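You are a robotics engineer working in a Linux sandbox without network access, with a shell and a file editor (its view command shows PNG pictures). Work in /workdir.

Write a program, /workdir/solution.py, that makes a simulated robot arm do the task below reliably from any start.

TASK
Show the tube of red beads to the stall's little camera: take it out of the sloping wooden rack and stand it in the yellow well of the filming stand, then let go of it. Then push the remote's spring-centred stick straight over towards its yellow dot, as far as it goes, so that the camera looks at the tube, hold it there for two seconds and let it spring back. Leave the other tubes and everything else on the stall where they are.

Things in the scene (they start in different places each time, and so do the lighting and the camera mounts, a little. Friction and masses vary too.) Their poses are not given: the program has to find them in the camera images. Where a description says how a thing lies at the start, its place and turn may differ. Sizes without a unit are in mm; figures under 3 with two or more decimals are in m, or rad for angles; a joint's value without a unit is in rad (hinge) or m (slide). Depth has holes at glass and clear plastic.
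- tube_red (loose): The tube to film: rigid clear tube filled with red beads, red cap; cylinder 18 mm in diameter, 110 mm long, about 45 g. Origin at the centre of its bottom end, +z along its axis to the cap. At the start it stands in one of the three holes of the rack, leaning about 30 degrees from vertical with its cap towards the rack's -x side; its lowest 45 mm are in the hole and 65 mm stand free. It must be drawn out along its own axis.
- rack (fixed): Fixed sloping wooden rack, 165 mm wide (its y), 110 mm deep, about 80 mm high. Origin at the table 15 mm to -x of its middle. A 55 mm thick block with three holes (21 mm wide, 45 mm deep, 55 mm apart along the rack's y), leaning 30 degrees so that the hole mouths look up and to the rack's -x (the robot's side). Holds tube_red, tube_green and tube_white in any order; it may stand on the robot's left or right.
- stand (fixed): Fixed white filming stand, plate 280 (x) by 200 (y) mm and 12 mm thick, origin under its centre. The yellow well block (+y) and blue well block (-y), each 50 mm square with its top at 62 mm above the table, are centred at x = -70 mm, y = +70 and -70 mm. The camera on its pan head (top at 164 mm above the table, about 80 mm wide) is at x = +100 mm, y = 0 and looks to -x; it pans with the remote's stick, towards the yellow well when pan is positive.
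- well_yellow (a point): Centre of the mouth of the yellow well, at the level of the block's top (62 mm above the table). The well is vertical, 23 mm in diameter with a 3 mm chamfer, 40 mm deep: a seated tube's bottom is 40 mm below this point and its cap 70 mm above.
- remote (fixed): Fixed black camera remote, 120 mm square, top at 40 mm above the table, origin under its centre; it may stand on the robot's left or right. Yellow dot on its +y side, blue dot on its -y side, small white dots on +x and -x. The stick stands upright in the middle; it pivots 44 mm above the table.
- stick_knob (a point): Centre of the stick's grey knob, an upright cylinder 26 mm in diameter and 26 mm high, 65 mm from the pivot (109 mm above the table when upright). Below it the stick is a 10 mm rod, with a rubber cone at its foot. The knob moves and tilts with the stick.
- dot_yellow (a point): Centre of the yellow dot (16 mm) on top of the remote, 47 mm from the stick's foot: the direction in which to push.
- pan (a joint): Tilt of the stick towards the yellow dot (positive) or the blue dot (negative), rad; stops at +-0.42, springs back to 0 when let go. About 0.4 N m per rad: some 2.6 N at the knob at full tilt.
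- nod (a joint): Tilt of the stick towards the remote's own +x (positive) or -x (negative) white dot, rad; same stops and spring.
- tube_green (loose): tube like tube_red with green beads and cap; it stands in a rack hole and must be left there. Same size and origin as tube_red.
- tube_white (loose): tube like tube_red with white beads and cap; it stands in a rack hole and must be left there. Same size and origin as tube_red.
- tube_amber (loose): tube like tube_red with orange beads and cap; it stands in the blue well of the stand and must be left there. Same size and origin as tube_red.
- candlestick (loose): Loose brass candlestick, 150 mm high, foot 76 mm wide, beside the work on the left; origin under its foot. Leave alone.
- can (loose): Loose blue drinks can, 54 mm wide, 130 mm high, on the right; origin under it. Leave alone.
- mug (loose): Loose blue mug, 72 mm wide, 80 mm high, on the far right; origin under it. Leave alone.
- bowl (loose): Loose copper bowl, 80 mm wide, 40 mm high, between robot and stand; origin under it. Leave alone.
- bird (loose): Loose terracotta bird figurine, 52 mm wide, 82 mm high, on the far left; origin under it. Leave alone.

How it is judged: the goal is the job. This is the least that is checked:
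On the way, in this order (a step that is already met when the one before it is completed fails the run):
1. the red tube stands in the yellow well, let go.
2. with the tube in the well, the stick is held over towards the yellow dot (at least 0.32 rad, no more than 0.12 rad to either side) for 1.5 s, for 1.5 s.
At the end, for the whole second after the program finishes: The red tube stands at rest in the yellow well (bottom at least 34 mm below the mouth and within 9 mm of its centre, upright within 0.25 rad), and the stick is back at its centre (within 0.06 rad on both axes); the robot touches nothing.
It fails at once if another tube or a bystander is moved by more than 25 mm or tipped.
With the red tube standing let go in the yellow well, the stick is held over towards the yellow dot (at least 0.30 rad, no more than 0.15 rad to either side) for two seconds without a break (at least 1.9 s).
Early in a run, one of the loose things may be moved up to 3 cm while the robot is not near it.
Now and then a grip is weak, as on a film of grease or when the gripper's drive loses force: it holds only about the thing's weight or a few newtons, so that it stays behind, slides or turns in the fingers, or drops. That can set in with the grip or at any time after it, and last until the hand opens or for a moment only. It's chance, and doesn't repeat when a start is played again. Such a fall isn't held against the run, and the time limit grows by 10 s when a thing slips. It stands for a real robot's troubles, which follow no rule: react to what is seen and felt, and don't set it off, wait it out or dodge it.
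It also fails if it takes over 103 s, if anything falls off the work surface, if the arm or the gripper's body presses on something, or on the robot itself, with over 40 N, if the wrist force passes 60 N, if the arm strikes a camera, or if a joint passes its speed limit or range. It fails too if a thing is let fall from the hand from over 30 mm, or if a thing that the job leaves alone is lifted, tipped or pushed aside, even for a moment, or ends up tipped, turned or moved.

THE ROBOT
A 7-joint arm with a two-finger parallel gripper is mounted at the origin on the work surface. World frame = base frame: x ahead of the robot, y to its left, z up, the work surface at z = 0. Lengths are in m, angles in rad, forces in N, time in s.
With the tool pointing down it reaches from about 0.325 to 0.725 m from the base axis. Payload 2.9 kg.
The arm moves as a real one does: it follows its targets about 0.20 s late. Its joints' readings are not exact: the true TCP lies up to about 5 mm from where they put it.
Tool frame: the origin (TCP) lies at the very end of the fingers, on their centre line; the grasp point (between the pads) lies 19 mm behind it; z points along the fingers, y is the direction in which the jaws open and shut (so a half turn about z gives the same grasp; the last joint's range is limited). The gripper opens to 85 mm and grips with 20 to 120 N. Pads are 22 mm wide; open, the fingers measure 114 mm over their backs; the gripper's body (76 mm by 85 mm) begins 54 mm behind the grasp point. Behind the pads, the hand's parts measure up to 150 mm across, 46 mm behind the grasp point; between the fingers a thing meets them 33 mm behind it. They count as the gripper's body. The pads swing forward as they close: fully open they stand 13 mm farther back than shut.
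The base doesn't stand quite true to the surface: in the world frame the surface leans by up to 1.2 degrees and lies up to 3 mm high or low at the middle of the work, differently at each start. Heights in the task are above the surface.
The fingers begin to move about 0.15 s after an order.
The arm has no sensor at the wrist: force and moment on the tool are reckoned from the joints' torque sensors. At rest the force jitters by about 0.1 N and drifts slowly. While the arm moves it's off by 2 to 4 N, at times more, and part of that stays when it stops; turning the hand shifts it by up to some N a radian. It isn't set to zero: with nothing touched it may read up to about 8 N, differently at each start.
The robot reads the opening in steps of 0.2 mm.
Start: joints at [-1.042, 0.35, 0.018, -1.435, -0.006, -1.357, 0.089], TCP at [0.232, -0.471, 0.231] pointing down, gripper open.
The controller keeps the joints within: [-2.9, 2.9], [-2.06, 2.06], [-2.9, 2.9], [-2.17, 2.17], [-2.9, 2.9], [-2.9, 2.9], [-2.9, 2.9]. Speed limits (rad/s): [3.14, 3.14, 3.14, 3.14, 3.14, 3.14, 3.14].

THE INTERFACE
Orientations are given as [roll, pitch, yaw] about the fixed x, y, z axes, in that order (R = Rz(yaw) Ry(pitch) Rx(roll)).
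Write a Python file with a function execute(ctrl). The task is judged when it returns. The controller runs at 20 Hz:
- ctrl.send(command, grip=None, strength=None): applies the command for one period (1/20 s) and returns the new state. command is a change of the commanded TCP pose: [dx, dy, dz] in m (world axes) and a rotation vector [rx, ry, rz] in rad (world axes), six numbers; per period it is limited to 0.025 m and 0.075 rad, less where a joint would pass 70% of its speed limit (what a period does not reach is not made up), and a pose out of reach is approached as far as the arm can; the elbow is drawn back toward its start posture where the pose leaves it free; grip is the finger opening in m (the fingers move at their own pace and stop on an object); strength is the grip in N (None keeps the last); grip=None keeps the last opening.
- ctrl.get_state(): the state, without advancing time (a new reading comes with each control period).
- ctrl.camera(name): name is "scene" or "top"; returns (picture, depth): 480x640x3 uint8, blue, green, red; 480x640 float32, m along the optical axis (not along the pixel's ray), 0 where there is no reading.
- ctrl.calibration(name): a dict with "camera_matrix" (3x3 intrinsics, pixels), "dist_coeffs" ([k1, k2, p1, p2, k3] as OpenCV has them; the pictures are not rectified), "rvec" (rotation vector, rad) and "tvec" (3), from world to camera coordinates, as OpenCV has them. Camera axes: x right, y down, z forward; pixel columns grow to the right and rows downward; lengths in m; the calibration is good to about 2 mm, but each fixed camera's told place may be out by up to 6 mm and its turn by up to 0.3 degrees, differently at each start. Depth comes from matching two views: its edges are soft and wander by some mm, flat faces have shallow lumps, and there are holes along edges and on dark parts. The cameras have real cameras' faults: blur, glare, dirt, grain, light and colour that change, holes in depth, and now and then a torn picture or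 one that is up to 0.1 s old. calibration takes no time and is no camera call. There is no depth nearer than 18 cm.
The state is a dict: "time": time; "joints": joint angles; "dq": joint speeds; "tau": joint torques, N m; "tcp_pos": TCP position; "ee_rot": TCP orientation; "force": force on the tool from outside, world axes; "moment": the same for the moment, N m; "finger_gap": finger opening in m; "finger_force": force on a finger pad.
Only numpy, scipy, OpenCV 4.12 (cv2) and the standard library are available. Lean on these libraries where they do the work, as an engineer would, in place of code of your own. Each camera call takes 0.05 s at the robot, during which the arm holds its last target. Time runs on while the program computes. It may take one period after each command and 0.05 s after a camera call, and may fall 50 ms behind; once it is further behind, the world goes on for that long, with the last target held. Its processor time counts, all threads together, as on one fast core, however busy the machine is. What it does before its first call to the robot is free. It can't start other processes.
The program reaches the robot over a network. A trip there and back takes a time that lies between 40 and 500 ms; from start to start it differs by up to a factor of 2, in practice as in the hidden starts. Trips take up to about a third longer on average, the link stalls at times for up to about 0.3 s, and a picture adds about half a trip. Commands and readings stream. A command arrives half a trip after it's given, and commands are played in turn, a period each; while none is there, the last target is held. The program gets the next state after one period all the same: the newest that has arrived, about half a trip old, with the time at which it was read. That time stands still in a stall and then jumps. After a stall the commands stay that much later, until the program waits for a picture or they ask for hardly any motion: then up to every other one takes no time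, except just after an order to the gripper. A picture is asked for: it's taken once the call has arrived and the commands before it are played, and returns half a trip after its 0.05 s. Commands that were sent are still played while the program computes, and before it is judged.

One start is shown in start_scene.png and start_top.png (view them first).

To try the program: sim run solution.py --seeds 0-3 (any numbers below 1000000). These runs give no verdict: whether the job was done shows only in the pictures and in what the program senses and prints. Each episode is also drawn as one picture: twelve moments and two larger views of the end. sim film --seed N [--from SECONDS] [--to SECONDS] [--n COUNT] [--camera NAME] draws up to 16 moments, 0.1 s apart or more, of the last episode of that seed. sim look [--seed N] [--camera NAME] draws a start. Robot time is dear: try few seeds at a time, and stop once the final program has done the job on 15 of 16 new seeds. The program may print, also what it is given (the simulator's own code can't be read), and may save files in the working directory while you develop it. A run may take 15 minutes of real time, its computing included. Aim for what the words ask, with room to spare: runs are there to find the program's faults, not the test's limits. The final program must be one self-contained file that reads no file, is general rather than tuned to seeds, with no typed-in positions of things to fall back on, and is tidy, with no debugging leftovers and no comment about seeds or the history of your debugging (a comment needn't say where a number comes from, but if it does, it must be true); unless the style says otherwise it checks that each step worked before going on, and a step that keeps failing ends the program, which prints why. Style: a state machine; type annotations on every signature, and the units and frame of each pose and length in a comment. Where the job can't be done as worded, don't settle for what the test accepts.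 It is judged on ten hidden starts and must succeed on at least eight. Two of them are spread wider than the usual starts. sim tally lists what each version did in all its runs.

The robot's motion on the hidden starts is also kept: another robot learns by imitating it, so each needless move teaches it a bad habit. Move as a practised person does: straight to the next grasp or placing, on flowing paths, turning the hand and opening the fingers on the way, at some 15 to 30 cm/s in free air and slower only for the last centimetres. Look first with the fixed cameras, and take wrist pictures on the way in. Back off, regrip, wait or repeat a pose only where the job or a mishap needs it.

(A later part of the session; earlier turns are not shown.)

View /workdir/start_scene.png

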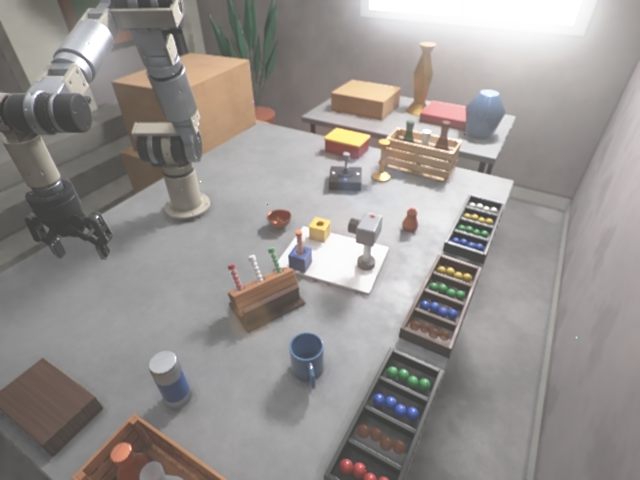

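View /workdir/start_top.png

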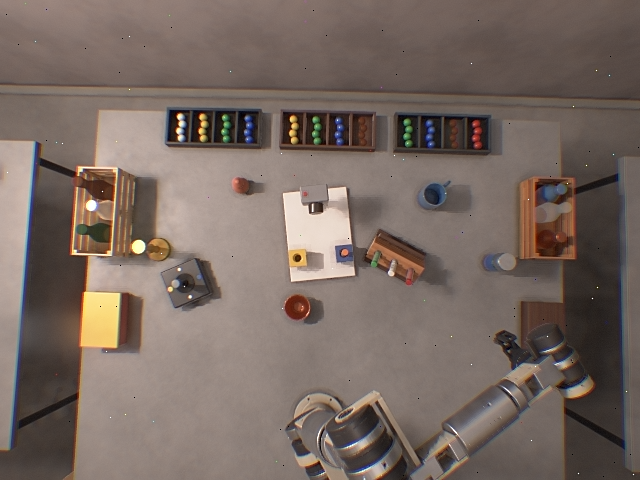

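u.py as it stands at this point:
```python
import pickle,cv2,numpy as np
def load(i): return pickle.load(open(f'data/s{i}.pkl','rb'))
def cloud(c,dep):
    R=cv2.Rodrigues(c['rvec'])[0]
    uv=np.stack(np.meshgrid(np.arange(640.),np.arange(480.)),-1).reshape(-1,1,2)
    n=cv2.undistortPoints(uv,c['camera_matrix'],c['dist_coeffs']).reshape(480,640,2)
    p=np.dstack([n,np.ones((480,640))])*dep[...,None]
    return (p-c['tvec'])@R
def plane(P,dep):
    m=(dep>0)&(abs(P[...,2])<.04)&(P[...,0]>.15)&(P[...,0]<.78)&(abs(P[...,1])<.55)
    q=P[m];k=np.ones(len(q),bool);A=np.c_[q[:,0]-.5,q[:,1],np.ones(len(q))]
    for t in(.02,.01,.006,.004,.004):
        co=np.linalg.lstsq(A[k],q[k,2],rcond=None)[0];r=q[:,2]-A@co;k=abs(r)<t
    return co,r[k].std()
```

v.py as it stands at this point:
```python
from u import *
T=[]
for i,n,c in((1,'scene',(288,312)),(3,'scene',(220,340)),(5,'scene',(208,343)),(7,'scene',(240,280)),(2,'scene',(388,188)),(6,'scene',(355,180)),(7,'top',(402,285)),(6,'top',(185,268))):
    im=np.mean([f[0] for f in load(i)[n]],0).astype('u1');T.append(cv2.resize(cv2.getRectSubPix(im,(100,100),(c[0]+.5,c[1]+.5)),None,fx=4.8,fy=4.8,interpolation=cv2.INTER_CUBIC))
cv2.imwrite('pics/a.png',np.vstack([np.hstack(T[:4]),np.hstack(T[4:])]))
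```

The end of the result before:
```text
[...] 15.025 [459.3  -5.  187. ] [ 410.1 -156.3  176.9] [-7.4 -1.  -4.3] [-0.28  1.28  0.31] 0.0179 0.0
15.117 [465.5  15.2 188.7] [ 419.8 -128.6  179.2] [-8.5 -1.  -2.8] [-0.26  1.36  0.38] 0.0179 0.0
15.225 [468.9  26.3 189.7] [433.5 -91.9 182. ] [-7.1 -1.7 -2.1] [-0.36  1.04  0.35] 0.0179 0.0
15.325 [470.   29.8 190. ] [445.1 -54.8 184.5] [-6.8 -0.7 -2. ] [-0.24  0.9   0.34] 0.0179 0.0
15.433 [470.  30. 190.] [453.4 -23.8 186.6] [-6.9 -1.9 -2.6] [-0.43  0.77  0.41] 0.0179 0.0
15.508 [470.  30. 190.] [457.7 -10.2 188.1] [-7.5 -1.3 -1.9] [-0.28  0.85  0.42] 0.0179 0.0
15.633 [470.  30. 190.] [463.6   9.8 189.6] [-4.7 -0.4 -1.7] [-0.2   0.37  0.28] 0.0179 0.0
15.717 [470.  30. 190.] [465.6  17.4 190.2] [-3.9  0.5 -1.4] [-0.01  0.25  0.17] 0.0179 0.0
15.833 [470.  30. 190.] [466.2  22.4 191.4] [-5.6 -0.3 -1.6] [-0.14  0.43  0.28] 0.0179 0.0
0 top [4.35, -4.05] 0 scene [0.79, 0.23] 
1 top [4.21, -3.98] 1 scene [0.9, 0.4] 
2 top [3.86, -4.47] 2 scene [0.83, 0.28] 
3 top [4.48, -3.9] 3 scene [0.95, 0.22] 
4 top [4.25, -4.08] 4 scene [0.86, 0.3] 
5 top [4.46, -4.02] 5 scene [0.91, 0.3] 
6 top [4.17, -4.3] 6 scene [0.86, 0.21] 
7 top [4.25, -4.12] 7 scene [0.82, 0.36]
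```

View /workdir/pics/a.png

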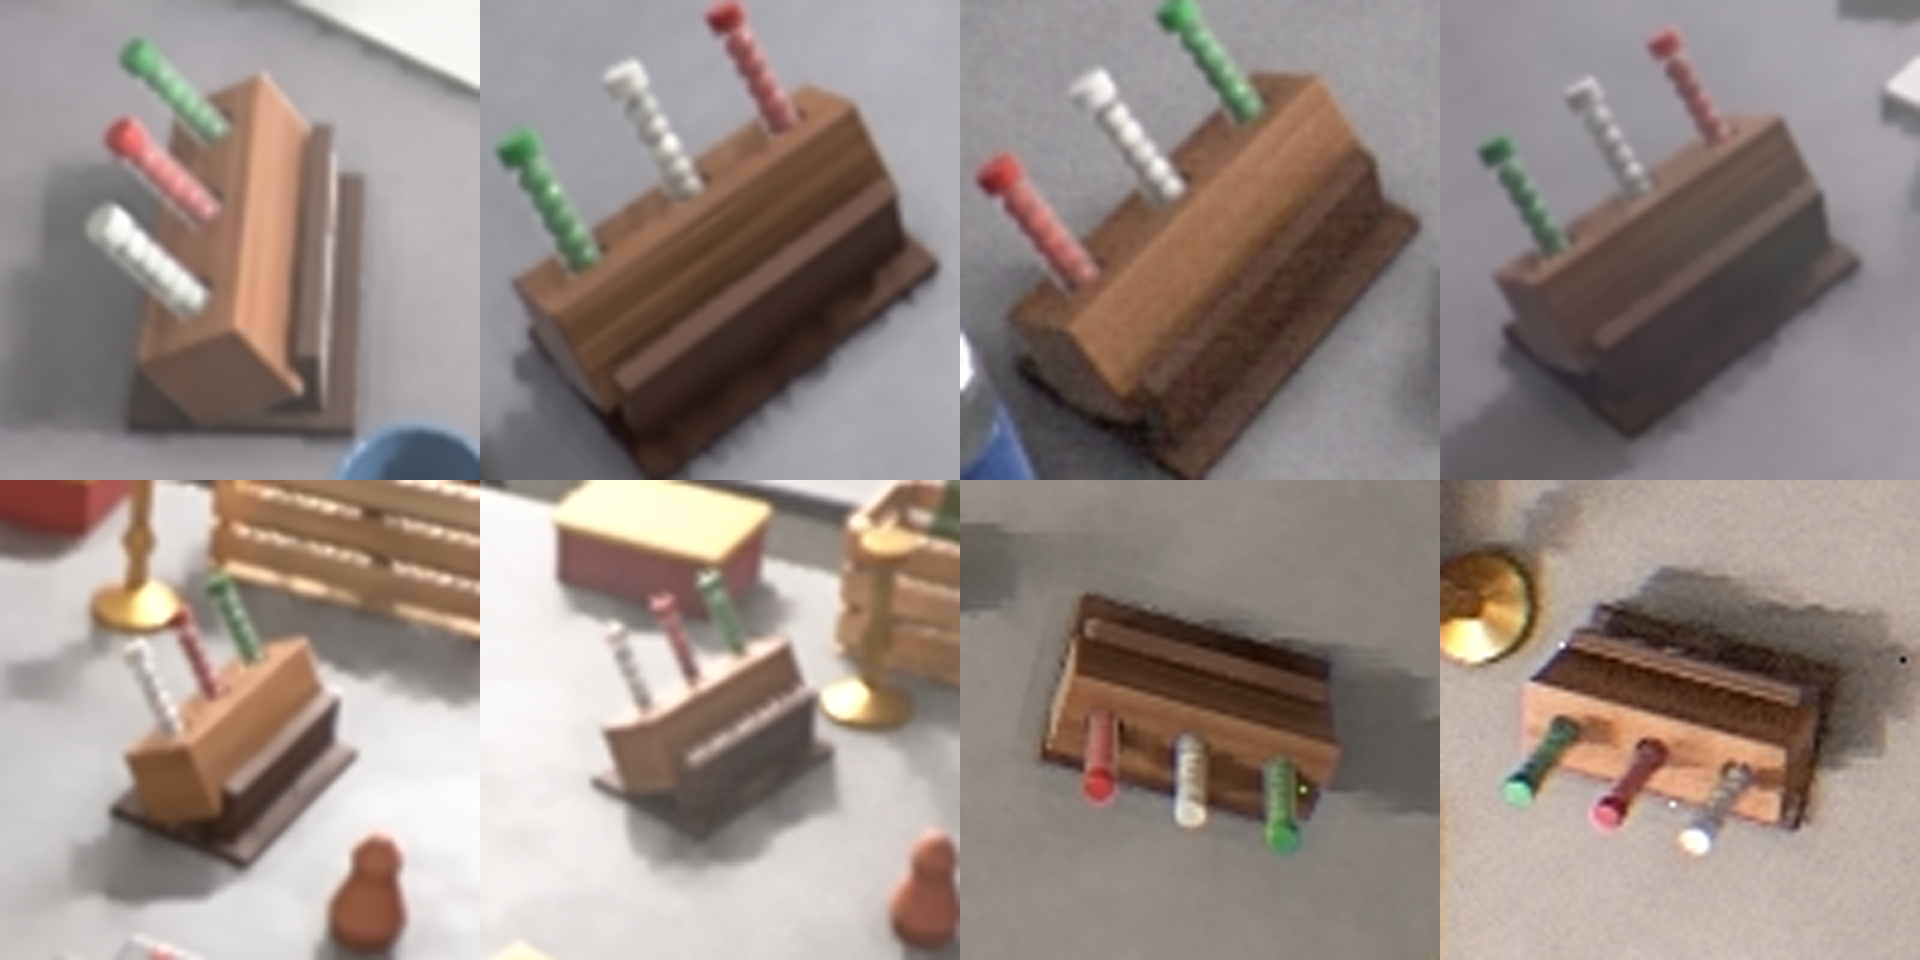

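```bash
cd /workdir; cat > p1.py <<'E'
"""Stand the red tube in the yellow well, then hold the remote's stick over to its yellow dot.

Units are m, rad, N and s unless a comment says otherwise. Frames:
  world    the robot's base frame, as the controller reports it
  table    z = 0 on the work surface, z up; x and y are the world's as the scene camera sees them
  tool     origin at the TCP, z along the fingers, y along the jaws' travel
  fixture  the rack's, stand's or remote's own frame, origin on the work surface
"""
from __future__ import annotations

from dataclasses import dataclass
from enum import Enum, auto
from itertools import product
from typing import Any, Callable, Optional, Sequence

import cv2
import numpy as np
from scipy.ndimage import gaussian_filter1d
from scipy.optimize import least_squares
from scipy.spatial.transform import Rotation

cv2.setNumThreads(1)

Array = np.ndarray
Vector = Sequence[float] | Array
Patch = list[Array]  # convex point sets (n x 3, m) that share one colour in a picture
X, Y, Z = np.eye(3)

# Tube (m).
TUBE_LENGTH = 0.110
TUBE_RADIUS = 0.009
BEAD_RADIUS = 0.007
CAP_LENGTH = 0.012

# Rack (m and rad, rack frame).
HOLE_LEAN = np.radians(30)
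HOLE_DEPTH = 0.045
HOLE_YS = (-0.055, 0.0, 0.055)
HOLE_MOUTH = np.array([-0.008, 0.0, 0.066])  # of the middle hole
TUBE_LEAN = np.radians(33)  # a tube sags within the play of its hole
RD=dict(w=.025,x0=.042,x1=.052,h=.048,b=.006,ry=.08,by=.0825,sag=.0015)

# Stand (m, stand frame).
WELL_MOUTH = np.array([-0.070, 0.070, 0.062])
WELL_DEPTH = 0.040

# Remote (m and rad, remote frame).
PIVOT_HEIGHT = 0.044
KNOB_HEIGHT = 0.109
KNOB_RADIUS = 0.013
STICK_STOP = 0.42

# Scale of the blue and the red picture against the green one, per camera.
COLOUR_SCALE = {"top": (1.0042, 0.9958), "scene": (1.0, 1.0)}
# The part of the table that is searched, and the cell of its height map (m, table frame).
MAP_LOW = np.array([0.15, -0.70])
MAP_HIGH = np.array([0.90, 0.70])
MAP_CELL = 0.005


class StepFailed(Exception):
    """A step's check showed that it did not work."""


# ---------------------------------------------------------------- geometry

@dataclass(frozen=True)
class Pose:
    """Position (m) and orientation of a frame, in the table frame unless stated."""
    pos: Array
    rot: Rotation

    def apply(self, points: Vector) -> Array:
        """Points (m) from this frame into its parent."""
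        return np.asarray(points) @ self.rot.as_matrix().T + self.pos

    def local(self, points: Vector) -> Array:
        """Points (m) from the parent frame into this one."""
        return (np.asarray(points) - self.pos) @ self.rot.as_matrix()

    def moved(self, shift: Array) -> Pose:
        """This pose shifted by `shift` (m, parent frame)."""
        return Pose(self.pos + shift, self.rot)


@dataclass(frozen=True)
class Tube:
    """Centre of a tube's bottom (m) and unit axis to its cap, in the table frame unless stated."""
    bottom: Array
    axis: Array

    def at(self, length: float) -> Array:
        """The point on the axis `length` (m) from the bottom."""
        return self.bottom + length * self.axis


def unit(vector: Array) -> Array:
    return vector / np.linalg.norm(vector)


def turn(axis: Array, angle: float) -> Rotation:
    return Rotation.from_rotvec(axis * angle)


def box(low: Vector, high: Vector) -> Array:
    """Corners (m) of an axis-aligned box."""
    return np.array(list(product(*zip(low, high))))


def cylinder(start: Vector, end: Vector, radius: float) -> Array:
    """Points (m) on both rims of a cylinder."""
    across = np.linalg.svd(np.subtract(end, start)[None])[2][1:]
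    angles = np.linspace(0, 2 * np.pi, 16, endpoint=False)
    rim = radius * np.c_[np.cos(angles), np.sin(angles)] @ across
    return np.vstack([rim + start, rim + end])


def visible_faces(corners: Array, eye: Array) -> list[Patch]:
    """The faces of a box that look towards `eye` (m, same frame as the corners)."""
    cube = corners.reshape(2, 2, 2, 3)
    faces = [cube.take(side, axis).reshape(4, 3) for axis in range(3) for side in range(2)]
    return [[f] for f in faces if (f.mean(0) - corners.mean(0)) @ (eye - f.mean(0)) > 0]


def placed(patches: list[Patch], pose: Pose) -> list[Patch]:
    """Patches from the frame `pose` into the table frame."""
    return [[pose.apply(points) for points in patch] for patch in patches]


# ---------------------------------------------------------------- shapes, listed back to front

def tube_shape(tube: Tube, hidden: float = 0.0) -> list[Patch]:
    """Beads and cap of a tube whose lowest `hidden` (m) cannot be seen."""
    neck = tube.at(TUBE_LENGTH - CAP_LENGTH)
    return [[cylinder(tube.at(max(hidden, 0.003)), neck, BEAD_RADIUS)],
            [cylinder(neck, tube.at(TUBE_LENGTH), TUBE_RADIUS)]]


def racked_tube(hole_y: float) -> Tube:
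    """A tube at rest in the hole at `hole_y` (m, rack frame)."""
    lean = turn(Y, -TUBE_LEAN)
    return Tube(HOLE_MOUTH + lean.apply([-RD['sag'], hole_y, -HOLE_DEPTH]), lean.apply(Z))


def rack_shape(eye: Array) -> list[Patch]:
    """Base, block, back rail and tubes as seen from `eye` (m, rack frame)."""
    base = box((-0.040, -RD['by'], 0), (0.070, RD['by'], RD['b']))
    block = Pose(HOLE_MOUTH, turn(Y, -HOLE_LEAN)).apply(box((-RD['w'], -0.0825, -0.055), (RD['w'], 0.0825, 0)))
    rail = box((RD['x0'], -RD['ry'], RD['b']), (RD['x1'], RD['ry'], RD['h']))
    wood = [face for part in (base, block, rail) for face in visible_faces(part, eye)]
    return wood + [patch for y in HOLE_YS for patch in tube_shape(racked_tube(y), HOLE_DEPTH)]


def stand_shape(eye: Array) -> list[Patch]:
    """Plate, well blocks, wells and the amber tube as seen from `eye` (m, stand frame)."""
    patches = visible_faces(box((-0.14, -0.10, 0), (0.14, 0.10, 0.012)), eye)
    blue_mouth = WELL_MOUTH * (1, -1, 1)
    for mouth in (WELL_MOUTH, blue_mouth):
        patches += visible_faces(mouth + box((-0.025, -0.025, -0.050), (0.025, 0.025, 0)), eye)
        patches.append([cylinder(mouth - 0.001 * Z, mouth, 0.0125)])
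    return patches + tube_shape(Tube(blue_mouth - WELL_DEPTH * Z, Z), WELL_DEPTH)


def remote_shape(eye: Array) -> list[Patch]:
    """Case, dots and knob as seen from `eye` (m, remote frame)."""
    patches = visible_faces(box((-0.06, -0.06, 0), (0.06, 0.06, 0.040)), eye)
    for side, radius in ((Y, 0.008), (-Y, 0.008), (X, 0.006), (-X, 0.006)):
        patches.append([cylinder(0.047 * side + 0.040 * Z, 0.047 * side + 0.041 * Z, radius)])
    return patches + [[KNOB_HEIGHT * Z + cylinder(-0.013 * Z, 0.013 * Z, KNOB_RADIUS)]]

HD=dict(r=.0375,z0=-.172,z1=-.118,px=.018,py=.040,pz=-.094,wi=.018,wo=.011,wd=.008,wf=.0135,ri=.005,ro=.0055,t=.008,tip=0.)
def hand_shape(gap: float) -> list[Patch]:
    """The black gripper (m, tool frame) with its fingers `gap` (m) apart."""
    def link(start: Array, end: Array, half_width: float, radius: float) -> Array:
        pin = cylinder(-half_width * X, half_width * X, radius)
        return np.vstack([start + pin, end + pin])
    H=HD
    spread = np.arcsin((gap / 2 - 0.0057) / 0.0575)  # inner link's angle from the tool's z
    inner, outer = np.array([0, 0.0132, -0.1017]), np.array([0, 0.0306, -0.1077])
    joint = inner + 0.0575 * np.array([0, np.sin(spread), np.cos(spread)])
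    knuckle = outer + turn(X, 0.70 - spread).apply([0, 0.0315, -0.0038])
    heel = joint + (0, 0.018, -0.0065)
    finger = [link(inner, joint, H['wi'], H['ri']), link(outer, knuckle, H['wd'], H['ro']),
              link(knuckle, heel, H['wo'], H['ro']), link(heel, joint, H['wf'], H['ro']),
              joint + box((-0.011, -0.0075, 0), (0.011, -0.0075+H['t'], 0.0445+H['tip']))]
    body = [cylinder(H['z0'] * Z, H['z1'] * Z, H['r']), box((-H['px'], -H['py'], -0.135), (H['px'], H['py'], H['pz']))]
    return [body + finger + [part * (1, -1, 1) for part in finger]]


# ---------------------------------------------------------------- cameras

class Camera:
    """A fixed camera. Its pose starts in the world frame and is then levelled into the table frame."""

    def __init__(self, name: str, calibration: dict[str, Array]) -> None:
        self.name = name
        self.matrix = np.asarray(calibration["camera_matrix"], float)
        self.distortion = np.asarray(calibration["dist_coeffs"], float)
        rot = Rotation.from_rotvec(np.ravel(calibration["rvec"])).inv()
        self.pose = Pose(-rot.apply(np.ravel(calibration["tvec"])), rot)
        coarse = np.stack(np.meshgrid(np.arange(1.5, 640, 4), np.arange(1.5, 480, 4)), -1)
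        self.grid = cv2.resize(self.unit_depth(coarse), (640, 480))

    def unit_depth(self, pixels: Array) -> Array:
        """The points (m, camera frame) at depth 1 behind the pixels."""
        flat = cv2.undistortPoints(pixels.reshape(-1, 1, 2), self.matrix, self.distortion)
        return cv2.convertPointsToHomogeneous(flat).reshape(*pixels.shape[:-1], 3)

    def project(self, points: Array) -> Array:
        """Pixels (column, row) of points (m, table frame)."""
        local = self.pose.local(points).reshape(-1, 3)
        pixels = cv2.projectPoints(local, np.zeros(3), np.zeros(3), self.matrix, self.distortion)[0]
        return pixels.reshape(*points.shape[:-1], 2)

    def slide(self, point: Array, shift: Array, normal: Array) -> Array:
        """The move (m, table frame), square to `normal`, that shifts `point` by `shift` pixels."""
        ray = self.pose.rot.apply(self.unit_depth(self.project(point) + shift))
        sight = point - self.pose.pos
        return ray * (sight @ normal) / (ray @ normal) - sight

    def cloud(self, depth: Array, step: int = 1) -> Array:
        """The points (m, table frame) of every `step`-th pixel that has depth."""
        depth = depth[::step, ::step]
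        return self.pose.apply((self.grid[::step, ::step] * depth[..., None])[depth > 0])

    def level(self, depth: Array) -> Rotation:
        """Correct the pose so that the work surface is z = 0; returns the turn that took."""
        points = self.cloud(depth, 3)
        points = points[in_map(points) & (np.abs(points[:, 2]) < 0.04)]
        design = np.c_[points[:, :2], np.ones(len(points))]
        keep = np.ones(len(points), bool)
        for band in (0.020, 0.010, 0.007, 0.006, 0.006):
            plane = np.linalg.lstsq(design[keep], points[keep, 2], rcond=None)[0]
            keep = np.abs(points[:, 2] - design @ plane) < band
        tilt = Rotation.from_rotvec([-plane[1], plane[0], 0])
        self.pose = Pose(tilt.apply(self.pose.pos - plane[2] * Z), tilt * self.pose.rot)
        return tilt


def in_map(points: Array) -> Array:
    """Which points (m, table frame) lie over the searched part of the table."""
    return np.all((points[:, :2] > MAP_LOW) & (points[:, :2] < MAP_HIGH), axis=1)


def band_pass(image: Array) -> Array:
    """Keep edges; drop grain, shading and soft shadows."""
    return cv2.GaussianBlur(image, (0, 0), 0.7) - cv2.GaussianBlur(image, (0, 0), 2.0)


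def peak_offset(values: Array) -> float:
    """Where the parabola through three evenly spaced values peaks, in steps from the middle one."""
    return float(0.5 * (values[2] - values[0]) / max(2 * values[1] - values[0] - values[2], 1e-12))


@dataclass(frozen=True)
class Match:
    shift: Array  # pixels from where a shape was expected to where it is
    strength: float  # edge energy that the shape explains
    quality: float  # the same as a share of all edge energy along its outline, 0 to 1


class View:
    """One picture, colour-balanced so that the grey table is (1, 1, 1), and its depth (m)."""

    def __init__(self, camera: Camera, picture: Array, depth: Array) -> None:
        self.camera, self.depth = camera, depth
        smooth = cv2.medianBlur(picture, 3)
        planes = list(cv2.split(np.where(cv2.absdiff(picture, smooth) > 70, smooth, picture).astype(np.float32)))
        for channel, scale in zip((0, 2), COLOUR_SCALE[camera.name]):
            zoom = cv2.getRotationMatrix2D((319.5, 239.5), 0, 1 / scale)
            planes[channel] = cv2.warpAffine(planes[channel], zoom, (640, 480), borderMode=cv2.BORDER_REPLICATE)
        self.colour = cv2.merge([p / max(float(np.median(p[160:380:4, 130:450:4])), 1.0) for p in planes])
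        blue, green, red = cv2.split(self.colour)
        self.grey = cv2.cvtColor(self.colour, cv2.COLOR_BGR2GRAY)
        self.yellowness = (green + red) / 2 - blue
        self.redness = np.maximum(red - green - 1.5 * np.maximum(green - blue, 0), 0) / (red + 0.3)

    def sample(self, image: Array, points: Array) -> Array:
        """Values of `image` at points (n x 3, m, table frame)."""
        pixels = self.camera.project(points).astype(np.float32)
        return cv2.remap(image, pixels[None], None, cv2.INTER_LINEAR)[0]

    def draw(self, patches: list[Patch]) -> tuple[Array, Array]:
        """How much of each pixel each patch (table frame) covers, and the window's first pixel."""
        fine, margin = 4, 6
        parts = [(label, points) for label, patch in enumerate(patches, 1) for points in patch]
        pixels = self.camera.project(np.vstack([points for _, points in parts]))
        corner = np.floor(pixels.min(0)).astype(int) - margin
        width, height = np.ceil(pixels.max(0)).astype(int) + margin - corner
        labels = np.zeros((height * fine, width * fine), np.uint8)
        pixels = np.round(((pixels - corner + 0.5) * fine - 0.5) * 16).astype(np.int32)
        for (label, _), outline in zip(parts, np.split(pixels, np.cumsum([len(p) for _, p in parts]))):
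            cv2.fillConvexPoly(labels, cv2.convexHull(outline), label, shift=4)
        masks = [cv2.resize(cv2.inRange(labels, label, label), (width, height), interpolation=cv2.INTER_AREA)
                 for label in range(1, len(patches) + 1)]
        return np.float32(masks) / 255, corner

    def match(self, image: Array, patches: list[Patch], reach: int) -> Match:
        """Find a shape (table frame) within `reach` pixels by its edges, whatever its patches' colours."""
        masks, corner = self.draw(patches)
        height, width = masks.shape[1:]
        edges = np.array([band_pass(cv2.GaussianBlur(mask, (0, 0), 0.6)).ravel() for mask in masks])
        outline = np.flatnonzero(np.abs(edges).max(0) > 0.01)
        edges = edges[:, outline]
        basis = np.linalg.solve(np.linalg.cholesky(edges @ edges.T + 0.02 * np.eye(len(edges))), edges)
        size = np.array([width, height]) + 2 * reach
        crop = np.float32(np.c_[np.eye(2), reach - corner])
        window = band_pass(cv2.warpAffine(image, crop, size, borderMode=cv2.BORDER_REPLICATE))
        window = window.reshape(size.prod(), -1).T
        steps = np.arange(2 * reach + 1)
        index = (steps[:, None] * size[0] + steps).reshape(-1, 1) + outline // width * size[0] + outline % width
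        seen = window.take(index, axis=1)
        scores = ((seen @ np.float32(basis.T)) ** 2).sum((0, 2)).reshape(len(steps), len(steps))
        row, col = np.add(np.unravel_index(scores[1:-1, 1:-1].argmax(), (2 * reach - 1,) * 2), 1)
        shift = np.clip([peak_offset(scores[row, col - 1:col + 2]), peak_offset(scores[row - 1:row + 2, col])], -1, 1)
        total = (seen[:, row * len(steps) + col] ** 2).sum() + 1e-6
        return Match(shift + (col - reach, row - reach), float(scores[row, col]), float(scores[row, col] / total))


# ---------------------------------------------------------------- finding the fixtures

Shape = Callable[[Array], list[Patch]]


def height_map(view: View) -> Array:
    """Heights (m) above the table, rows along x and columns along y; the arm is left out."""
    points = view.camera.cloud(view.depth)
    points = points[in_map(points) & (points[:, 2] < 0.19)]
    heights = np.zeros(np.round((MAP_HIGH - MAP_LOW) / MAP_CELL).astype(int) + 1, np.float32)
    np.maximum.at(heights, tuple(np.round((points[:, :2] - MAP_LOW) / MAP_CELL).astype(int).T), np.float32(points[:, 2]))
    return cv2.morphologyEx(heights, cv2.MORPH_CLOSE, np.ones((3, 3)))


def relief(shape: Shape, half: int) -> Array:
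    """A fixture's own height map (m, fixture frame), `half` cells to each side of its origin."""
    heights = np.zeros((2 * half + 1,) * 2, np.float32)
    rows, cols = np.indices(heights.shape)
    for (points,) in shape(10 * Z):
        cells = points[:, :2] / MAP_CELL + half
        plane = np.linalg.lstsq(np.c_[cells, np.ones(len(cells))], points[:, 2], rcond=None)[0]
        hull = cv2.convexHull(np.int32(np.round(cells[:, ::-1])))
        inside = cv2.fillConvexPoly(np.zeros(heights.shape, np.uint8), hull, 1) > 0
        heights[inside] = np.maximum(heights, plane[0] * rows + plane[1] * cols + plane[2])[inside]
    return heights


def search_relief(heights: Array, shape: Shape, radius: float, yaws: Array) -> Pose:
    """Rough pose (table frame) of the fixture, within `radius` (m) of its origin, that best fits the heights."""
    half = int(radius / MAP_CELL)
    model = relief(shape, half)
    support = cv2.dilate(np.float32(model > 0), np.ones((7, 7)))
    heights = cv2.copyMakeBorder(heights, 0, half // 2, 0, 0, cv2.BORDER_CONSTANT)
    found = []
    for yaw in yaws:
        spin = cv2.getRotationMatrix2D((half, half), np.degrees(yaw), 1)
        template, mask = (cv2.warpAffine(image, spin, model.shape) for image in (model, support))
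        misfit, _, (col, row), _ = cv2.minMaxLoc(cv2.matchTemplate(heights, template, cv2.TM_SQDIFF, mask=mask))
        found.append((misfit, row + half, col + half, yaw))
    _, row, col, yaw = min(found)
    return Pose(np.append(MAP_LOW + MAP_CELL * np.array([row, col]), 0), turn(Z, yaw))


def match_fixture(view: View, shape: Shape, pose: Pose, reach: int) -> tuple[Pose, Match]:
    """Slide a fixture's pose (table frame) over the table until it fits the picture."""
    match = view.match(view.colour, placed(shape(pose.local(view.camera.pose.pos)), pose), reach)
    return pose.moved(view.camera.slide(pose.pos + 0.04 * Z, match.shift, Z)), match


def refine_fixture(view: View, shape: Shape, pose: Pose) -> tuple[Pose, Match]:
    """Refine both the place and the yaw of a fixture (table frame)."""
    pose = match_fixture(view, shape, pose, 5)[0]
    for step in np.radians([4.0, 1.5]):
        trials = [match_fixture(view, shape, Pose(pose.pos, turn(Z, k * step) * pose.rot), 2) for k in range(-2, 3)]
        strengths = np.array([match.strength for _, match in trials])
        best = int(strengths[1:-1].argmax()) + 1
        extra = np.clip(peak_offset(strengths[best - 1:best + 2]), -1, 1)
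        pose = Pose(trials[best][0].pos, turn(Z, extra * step) * trials[best][0].rot)
    return match_fixture(view, shape, pose, 2)
E
cat > t1.py <<'E'
import os;os.environ['OPENBLAS_NUM_THREADS']='1'
from p1 import *
from u import load
import time,pickle
np.set_printoptions(suppress=True,linewidth=170,precision=1)
def overlay(v,patches,size=110,f=3.4):
    px=v.camera.project(np.vstack([p for q in patches for p in q]));c=((px.min(0)+px.max(0))/2-size/2).round()
    im=cv2.warpAffine(v.colour,np.float32(np.c_[np.eye(2),-c]),(size,size));im=cv2.resize(np.clip(im*140,0,255).astype('u1'),None,fx=f,fy=f,interpolation=cv2.INTER_CUBIC)
    for q in patches:
        for p in q: cv2.polylines(im,[cv2.convexHull(np.int32(((v.camera.project(p)-c+.5)*f-.5)*16))],True,(0,255,0),1,cv2.LINE_AA,4)
    return im
if __name__=='__main__':
  T=[];S=[]
  for i in range(8):
    d=load(i)
    for k in range(3):
        t0=time.process_time();V={}
        for n in('top','scene'):
            c=Camera(n,d['cal'][n]);c.level(d[n][k][1]);V[n]=View(c,*d[n][k])
        H=height_map(V['top']);t1=time.process_time();print(i,end=' ')
        for sh,r,y in((stand_shape,.19,np.arange(-48,49,8)),(rack_shape,.13,np.arange(-80,81,10)),(remote_shape,.105,np.arange(-40,50,10))):
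            p0=search_relief(H,sh,r,np.radians(y));p,m=refine_fixture(V['top'],sh,p0);q,m2=match_fixture(V['scene'],sh,p,9);q,m2=match_fixture(V['scene'],sh,q,2)
            print(p.pos[:2]*1000,'%.1f'%np.degrees(p.rot.as_rotvec()[2]),(q.pos-p.pos)[:2]*1000,'%.2f %.2f'%(m.quality,m2.quality),end=' | ')
            if k==0:
                S.append((sh.__name__,V,p,q))
                if i in(1,2,3,6):T+=[overlay(V['top'],placed(sh(p.local(V['top'].camera.pose.pos)),p),110,2.9),overlay(V['scene'],placed(sh(q.local(V['scene'].camera.pose.pos)),q),110,2.9)]
        print('%.2f %.2f'%(t1-t0,time.process_time()-t1))
  cv2.imwrite('pics/a.png',np.vstack([np.hstack(T[i:i+6]) for i in range(0,24,6)]));pickle.dump(S,open('data/fits.pkl','wb'))
E
python3 t1.py
```

View /workdir/pics/a.png

```text
0 [541.8  69.3] 22.7 [-7.3 -2.3] 0.14 0.20 | [432.5 298.1] -2.7 [-9.5  0.5] 0.46 0.67 | [ 463.5 -403.2] 15.8 [-7.  -0.6] 0.67 0.44 | 0.14 0.56
0 [541.9  69.3] 22.7 [-7.3 -2.7] 0.14 0.19 | [432.3 298. ] -3.5 [-9.4  0.4] 0.44 0.70 | [ 463.5 -403.3] 15.8 [-7.  -0.5] 0.67 0.44 | 0.08 0.49
0 [541.9  69.3] 22.8 [-7.3 -2.5] 0.14 0.20 | [432.3 298. ] -3.5 [-9.7  0.7] 0.44 0.67 | [ 463.5 -403.3] 15.8 [-7.  -0.6] 0.67 0.44 | 0.11 0.55
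1 [493.8 228.5] 22.6 [ 13.  -12.7] 0.27 0.09 | [ 568.8 -237.2] 28.5 [ 6.8 -9.9] 0.58 0.50 | [428.1 407.2] -6.6 [  7.9 -12.8] 0.56 0.57 | 0.11 0.69
1 [493.2 228.5] 22.7 [ 13.5 -12.7] 0.25 0.09 | [ 568.8 -237.2] 28.4 [ 6.8 -9.7] 0.59 0.50 | [428.2 407.1] -6.6 [  8.2 -13.8] 0.55 0.57 | 0.11 0.57
1 [492.6 228.7] 23.1 [ 13.3 -12.6] 0.26 0.08 | [ 569.  -237.3] 28.3 [ 6.7 -9.7] 0.60 0.50 | [428.2 407. ] -6.6 [  7.9 -12.8] 0.55 0.58 | 0.10 0.52
2 [591.8  92.8] 15.9 [-3.5 -0.1] 0.21 0.18 | [601.8 334.6] -8.2 [-8.4 -0.2] 0.44 0.51 | [ 492.6 -381.6] -30.9 [-8.3  1.2] 0.59 0.47 | 0.10 0.56
2 [591.8  92.9] 15.9 [-3.5 -0.3] 0.22 0.18 | [601.6 334.7] -7.6 [-8.  -0.1] 0.42 0.52 | [ 492.6 -381.6] -31.1 [-8.3  1.4] 0.58 0.47 | 0.11 0.60
2 [579.8  98.9] 23.7 [-3.2 -0.6] 0.21 0.14 | [601.8 334.5] -8.2 [-8.3 -0.5] 0.42 0.50 | [ 492.4 -381.3] -31.0 [-8.   0.9] 0.62 0.47 | 0.14 0.59
3 [581.3  80.1] 47.0 [ 1.7 -5.7] 0.11 0.17 | [ 496.8 -408.5] -15.4 [-1.6  3.2] 0.67 0.39 | [527.1 365.3] -23.5 [-0.2  0.7] 0.46 0.34 | 0.11 0.65
3 [634.6 206.3] 16.9 [0.5 1.7] 0.20 0.14 | [ 496.9 -408.3] -15.1 [-1.6  3.1] 0.67 0.39 | [527.2 365.4] -23.6 [-0.2  0.5] 0.46 0.34 | 0.10 0.61
3 [580.9  79.9] 47.2 [ 1.8 -5.8] 0.12 0.17 | [ 497.  -408.4] -15.1 [-1.8  3.2] 0.67 0.39 | [527.1 365.4] -23.6 [-0.2  0.6] 0.46 0.34 | 0.12 0.62
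4 [548.8  82.7] 6.4 [ 0.7 -2.6] 0.27 0.25 | [481.2 302.8] -23.8 [-5.2  0.1] 0.45 0.65 | [ 438.5 -441. ] -22.9 [2.1 0.7] 0.64 0.49 | 0.09 0.60
4 [547.7  83.5] 7.3 [ 0.7 -2.5] 0.27 0.26 | [481.1 302.9] -23.6 [-4.9 -0.3] 0.46 0.65 | [ 438.5 -441. ] -22.9 [2.1 0.7] 0.64 0.49 | 0.10 0.57
4 [547.8  83.3] 7.1 [ 0.8 -2.5] 0.25 0.25 | [481.2 303. ] -23.7 [-4.9 -0.6] 0.46 0.66 | [ 438.5 -440.9] -22.8 [2.  0.7] 0.62 0.50 | 0.11 0.52
5 [506.9  79.2] 47.1 [  4.7 -16.4] 0.15 0.10 | [ 475.4 -402.4] -1.2 [ 4.1 -4.1] 0.65 0.30 | [459.  389.9] -31.5 [  0.2 -13.2] 0.57 0.37 | 0.11 0.53
5 [507.1  79.3] 47.0 [  3.6 -14. ] 0.15 0.09 | [ 475.4 -402.4] -1.2 [ 4.1 -4. ] 0.66 0.29 | [458.9 389.8] -31.5 [  0.1 -12.5] 0.56 0.37 | 0.09 0.54
5 [506.6  79.2] 47.4 [  4.8 -16.7] 0.16 0.09 | [ 475.4 -402.5] -1.2 [ 4.  -3.9] 0.66 0.30 | [459.  389.9] -31.4 [ -0.3 -12.1] 0.56 0.40 | 0.09 0.53
6 [571.2  91.1] -10.5 [3.5 2.4] 0.30 0.28 | [442.4 399.3] -14.1 [-0.6  3.8] 0.55 0.53 | [ 484.3 -334.6] -11.6 [0.6 5.3] 0.64 0.44 | 0.09 0.52
6 [570.7  92.2] -10.0 [3.4 2.1] 0.30 0.27 | [442.4 399.6] -13.9 [-0.7  4. ] 0.52 0.52 | [ 484.1 -334.5] -11.4 [0.7 5.2] 0.63 0.43 | 0.09 0.48
6 [550.9 113.4] 6.8 [2.7 2.9] 0.29 0.23 | [442.4 399.7] -14.0 [-0.6  3.6] 0.50 0.53 | [ 484.1 -334.5] -11.3 [0.8 4.9] 0.65 0.44 | 0.11 0.48
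7 [489.4  81.1] 49.0 [-3.1  8.2] 0.13 0.15 | [ 401.2 -224.7] -13.9 [-2.1  1.9] 0.65 0.48 | [464.9 418.7] 21.7 [ 12.  -21.6] 0.43 0.28 | 0.08 0.51
7 [489.1  81.1] 49.2 [-3.4  8.6] 0.13 0.15 | [ 401.2 -224.7] -13.9 [-2.3  2. ] 0.65 0.47 | [465.  418.5] 21.7 [ 11.7 -20.9] 0.42 0.27 | 0.08 0.56
7 [489.1  81. ] 49.2 [-3.2  8.3] 0.13 0.15 | [ 401.2 -224.7] -13.9 [-2.1  1.9] 0.65 0.47 | [465.  418.6] 21.7 [ 12.1 -21.9] 0.42 0.28 | 0.11 0.53
```

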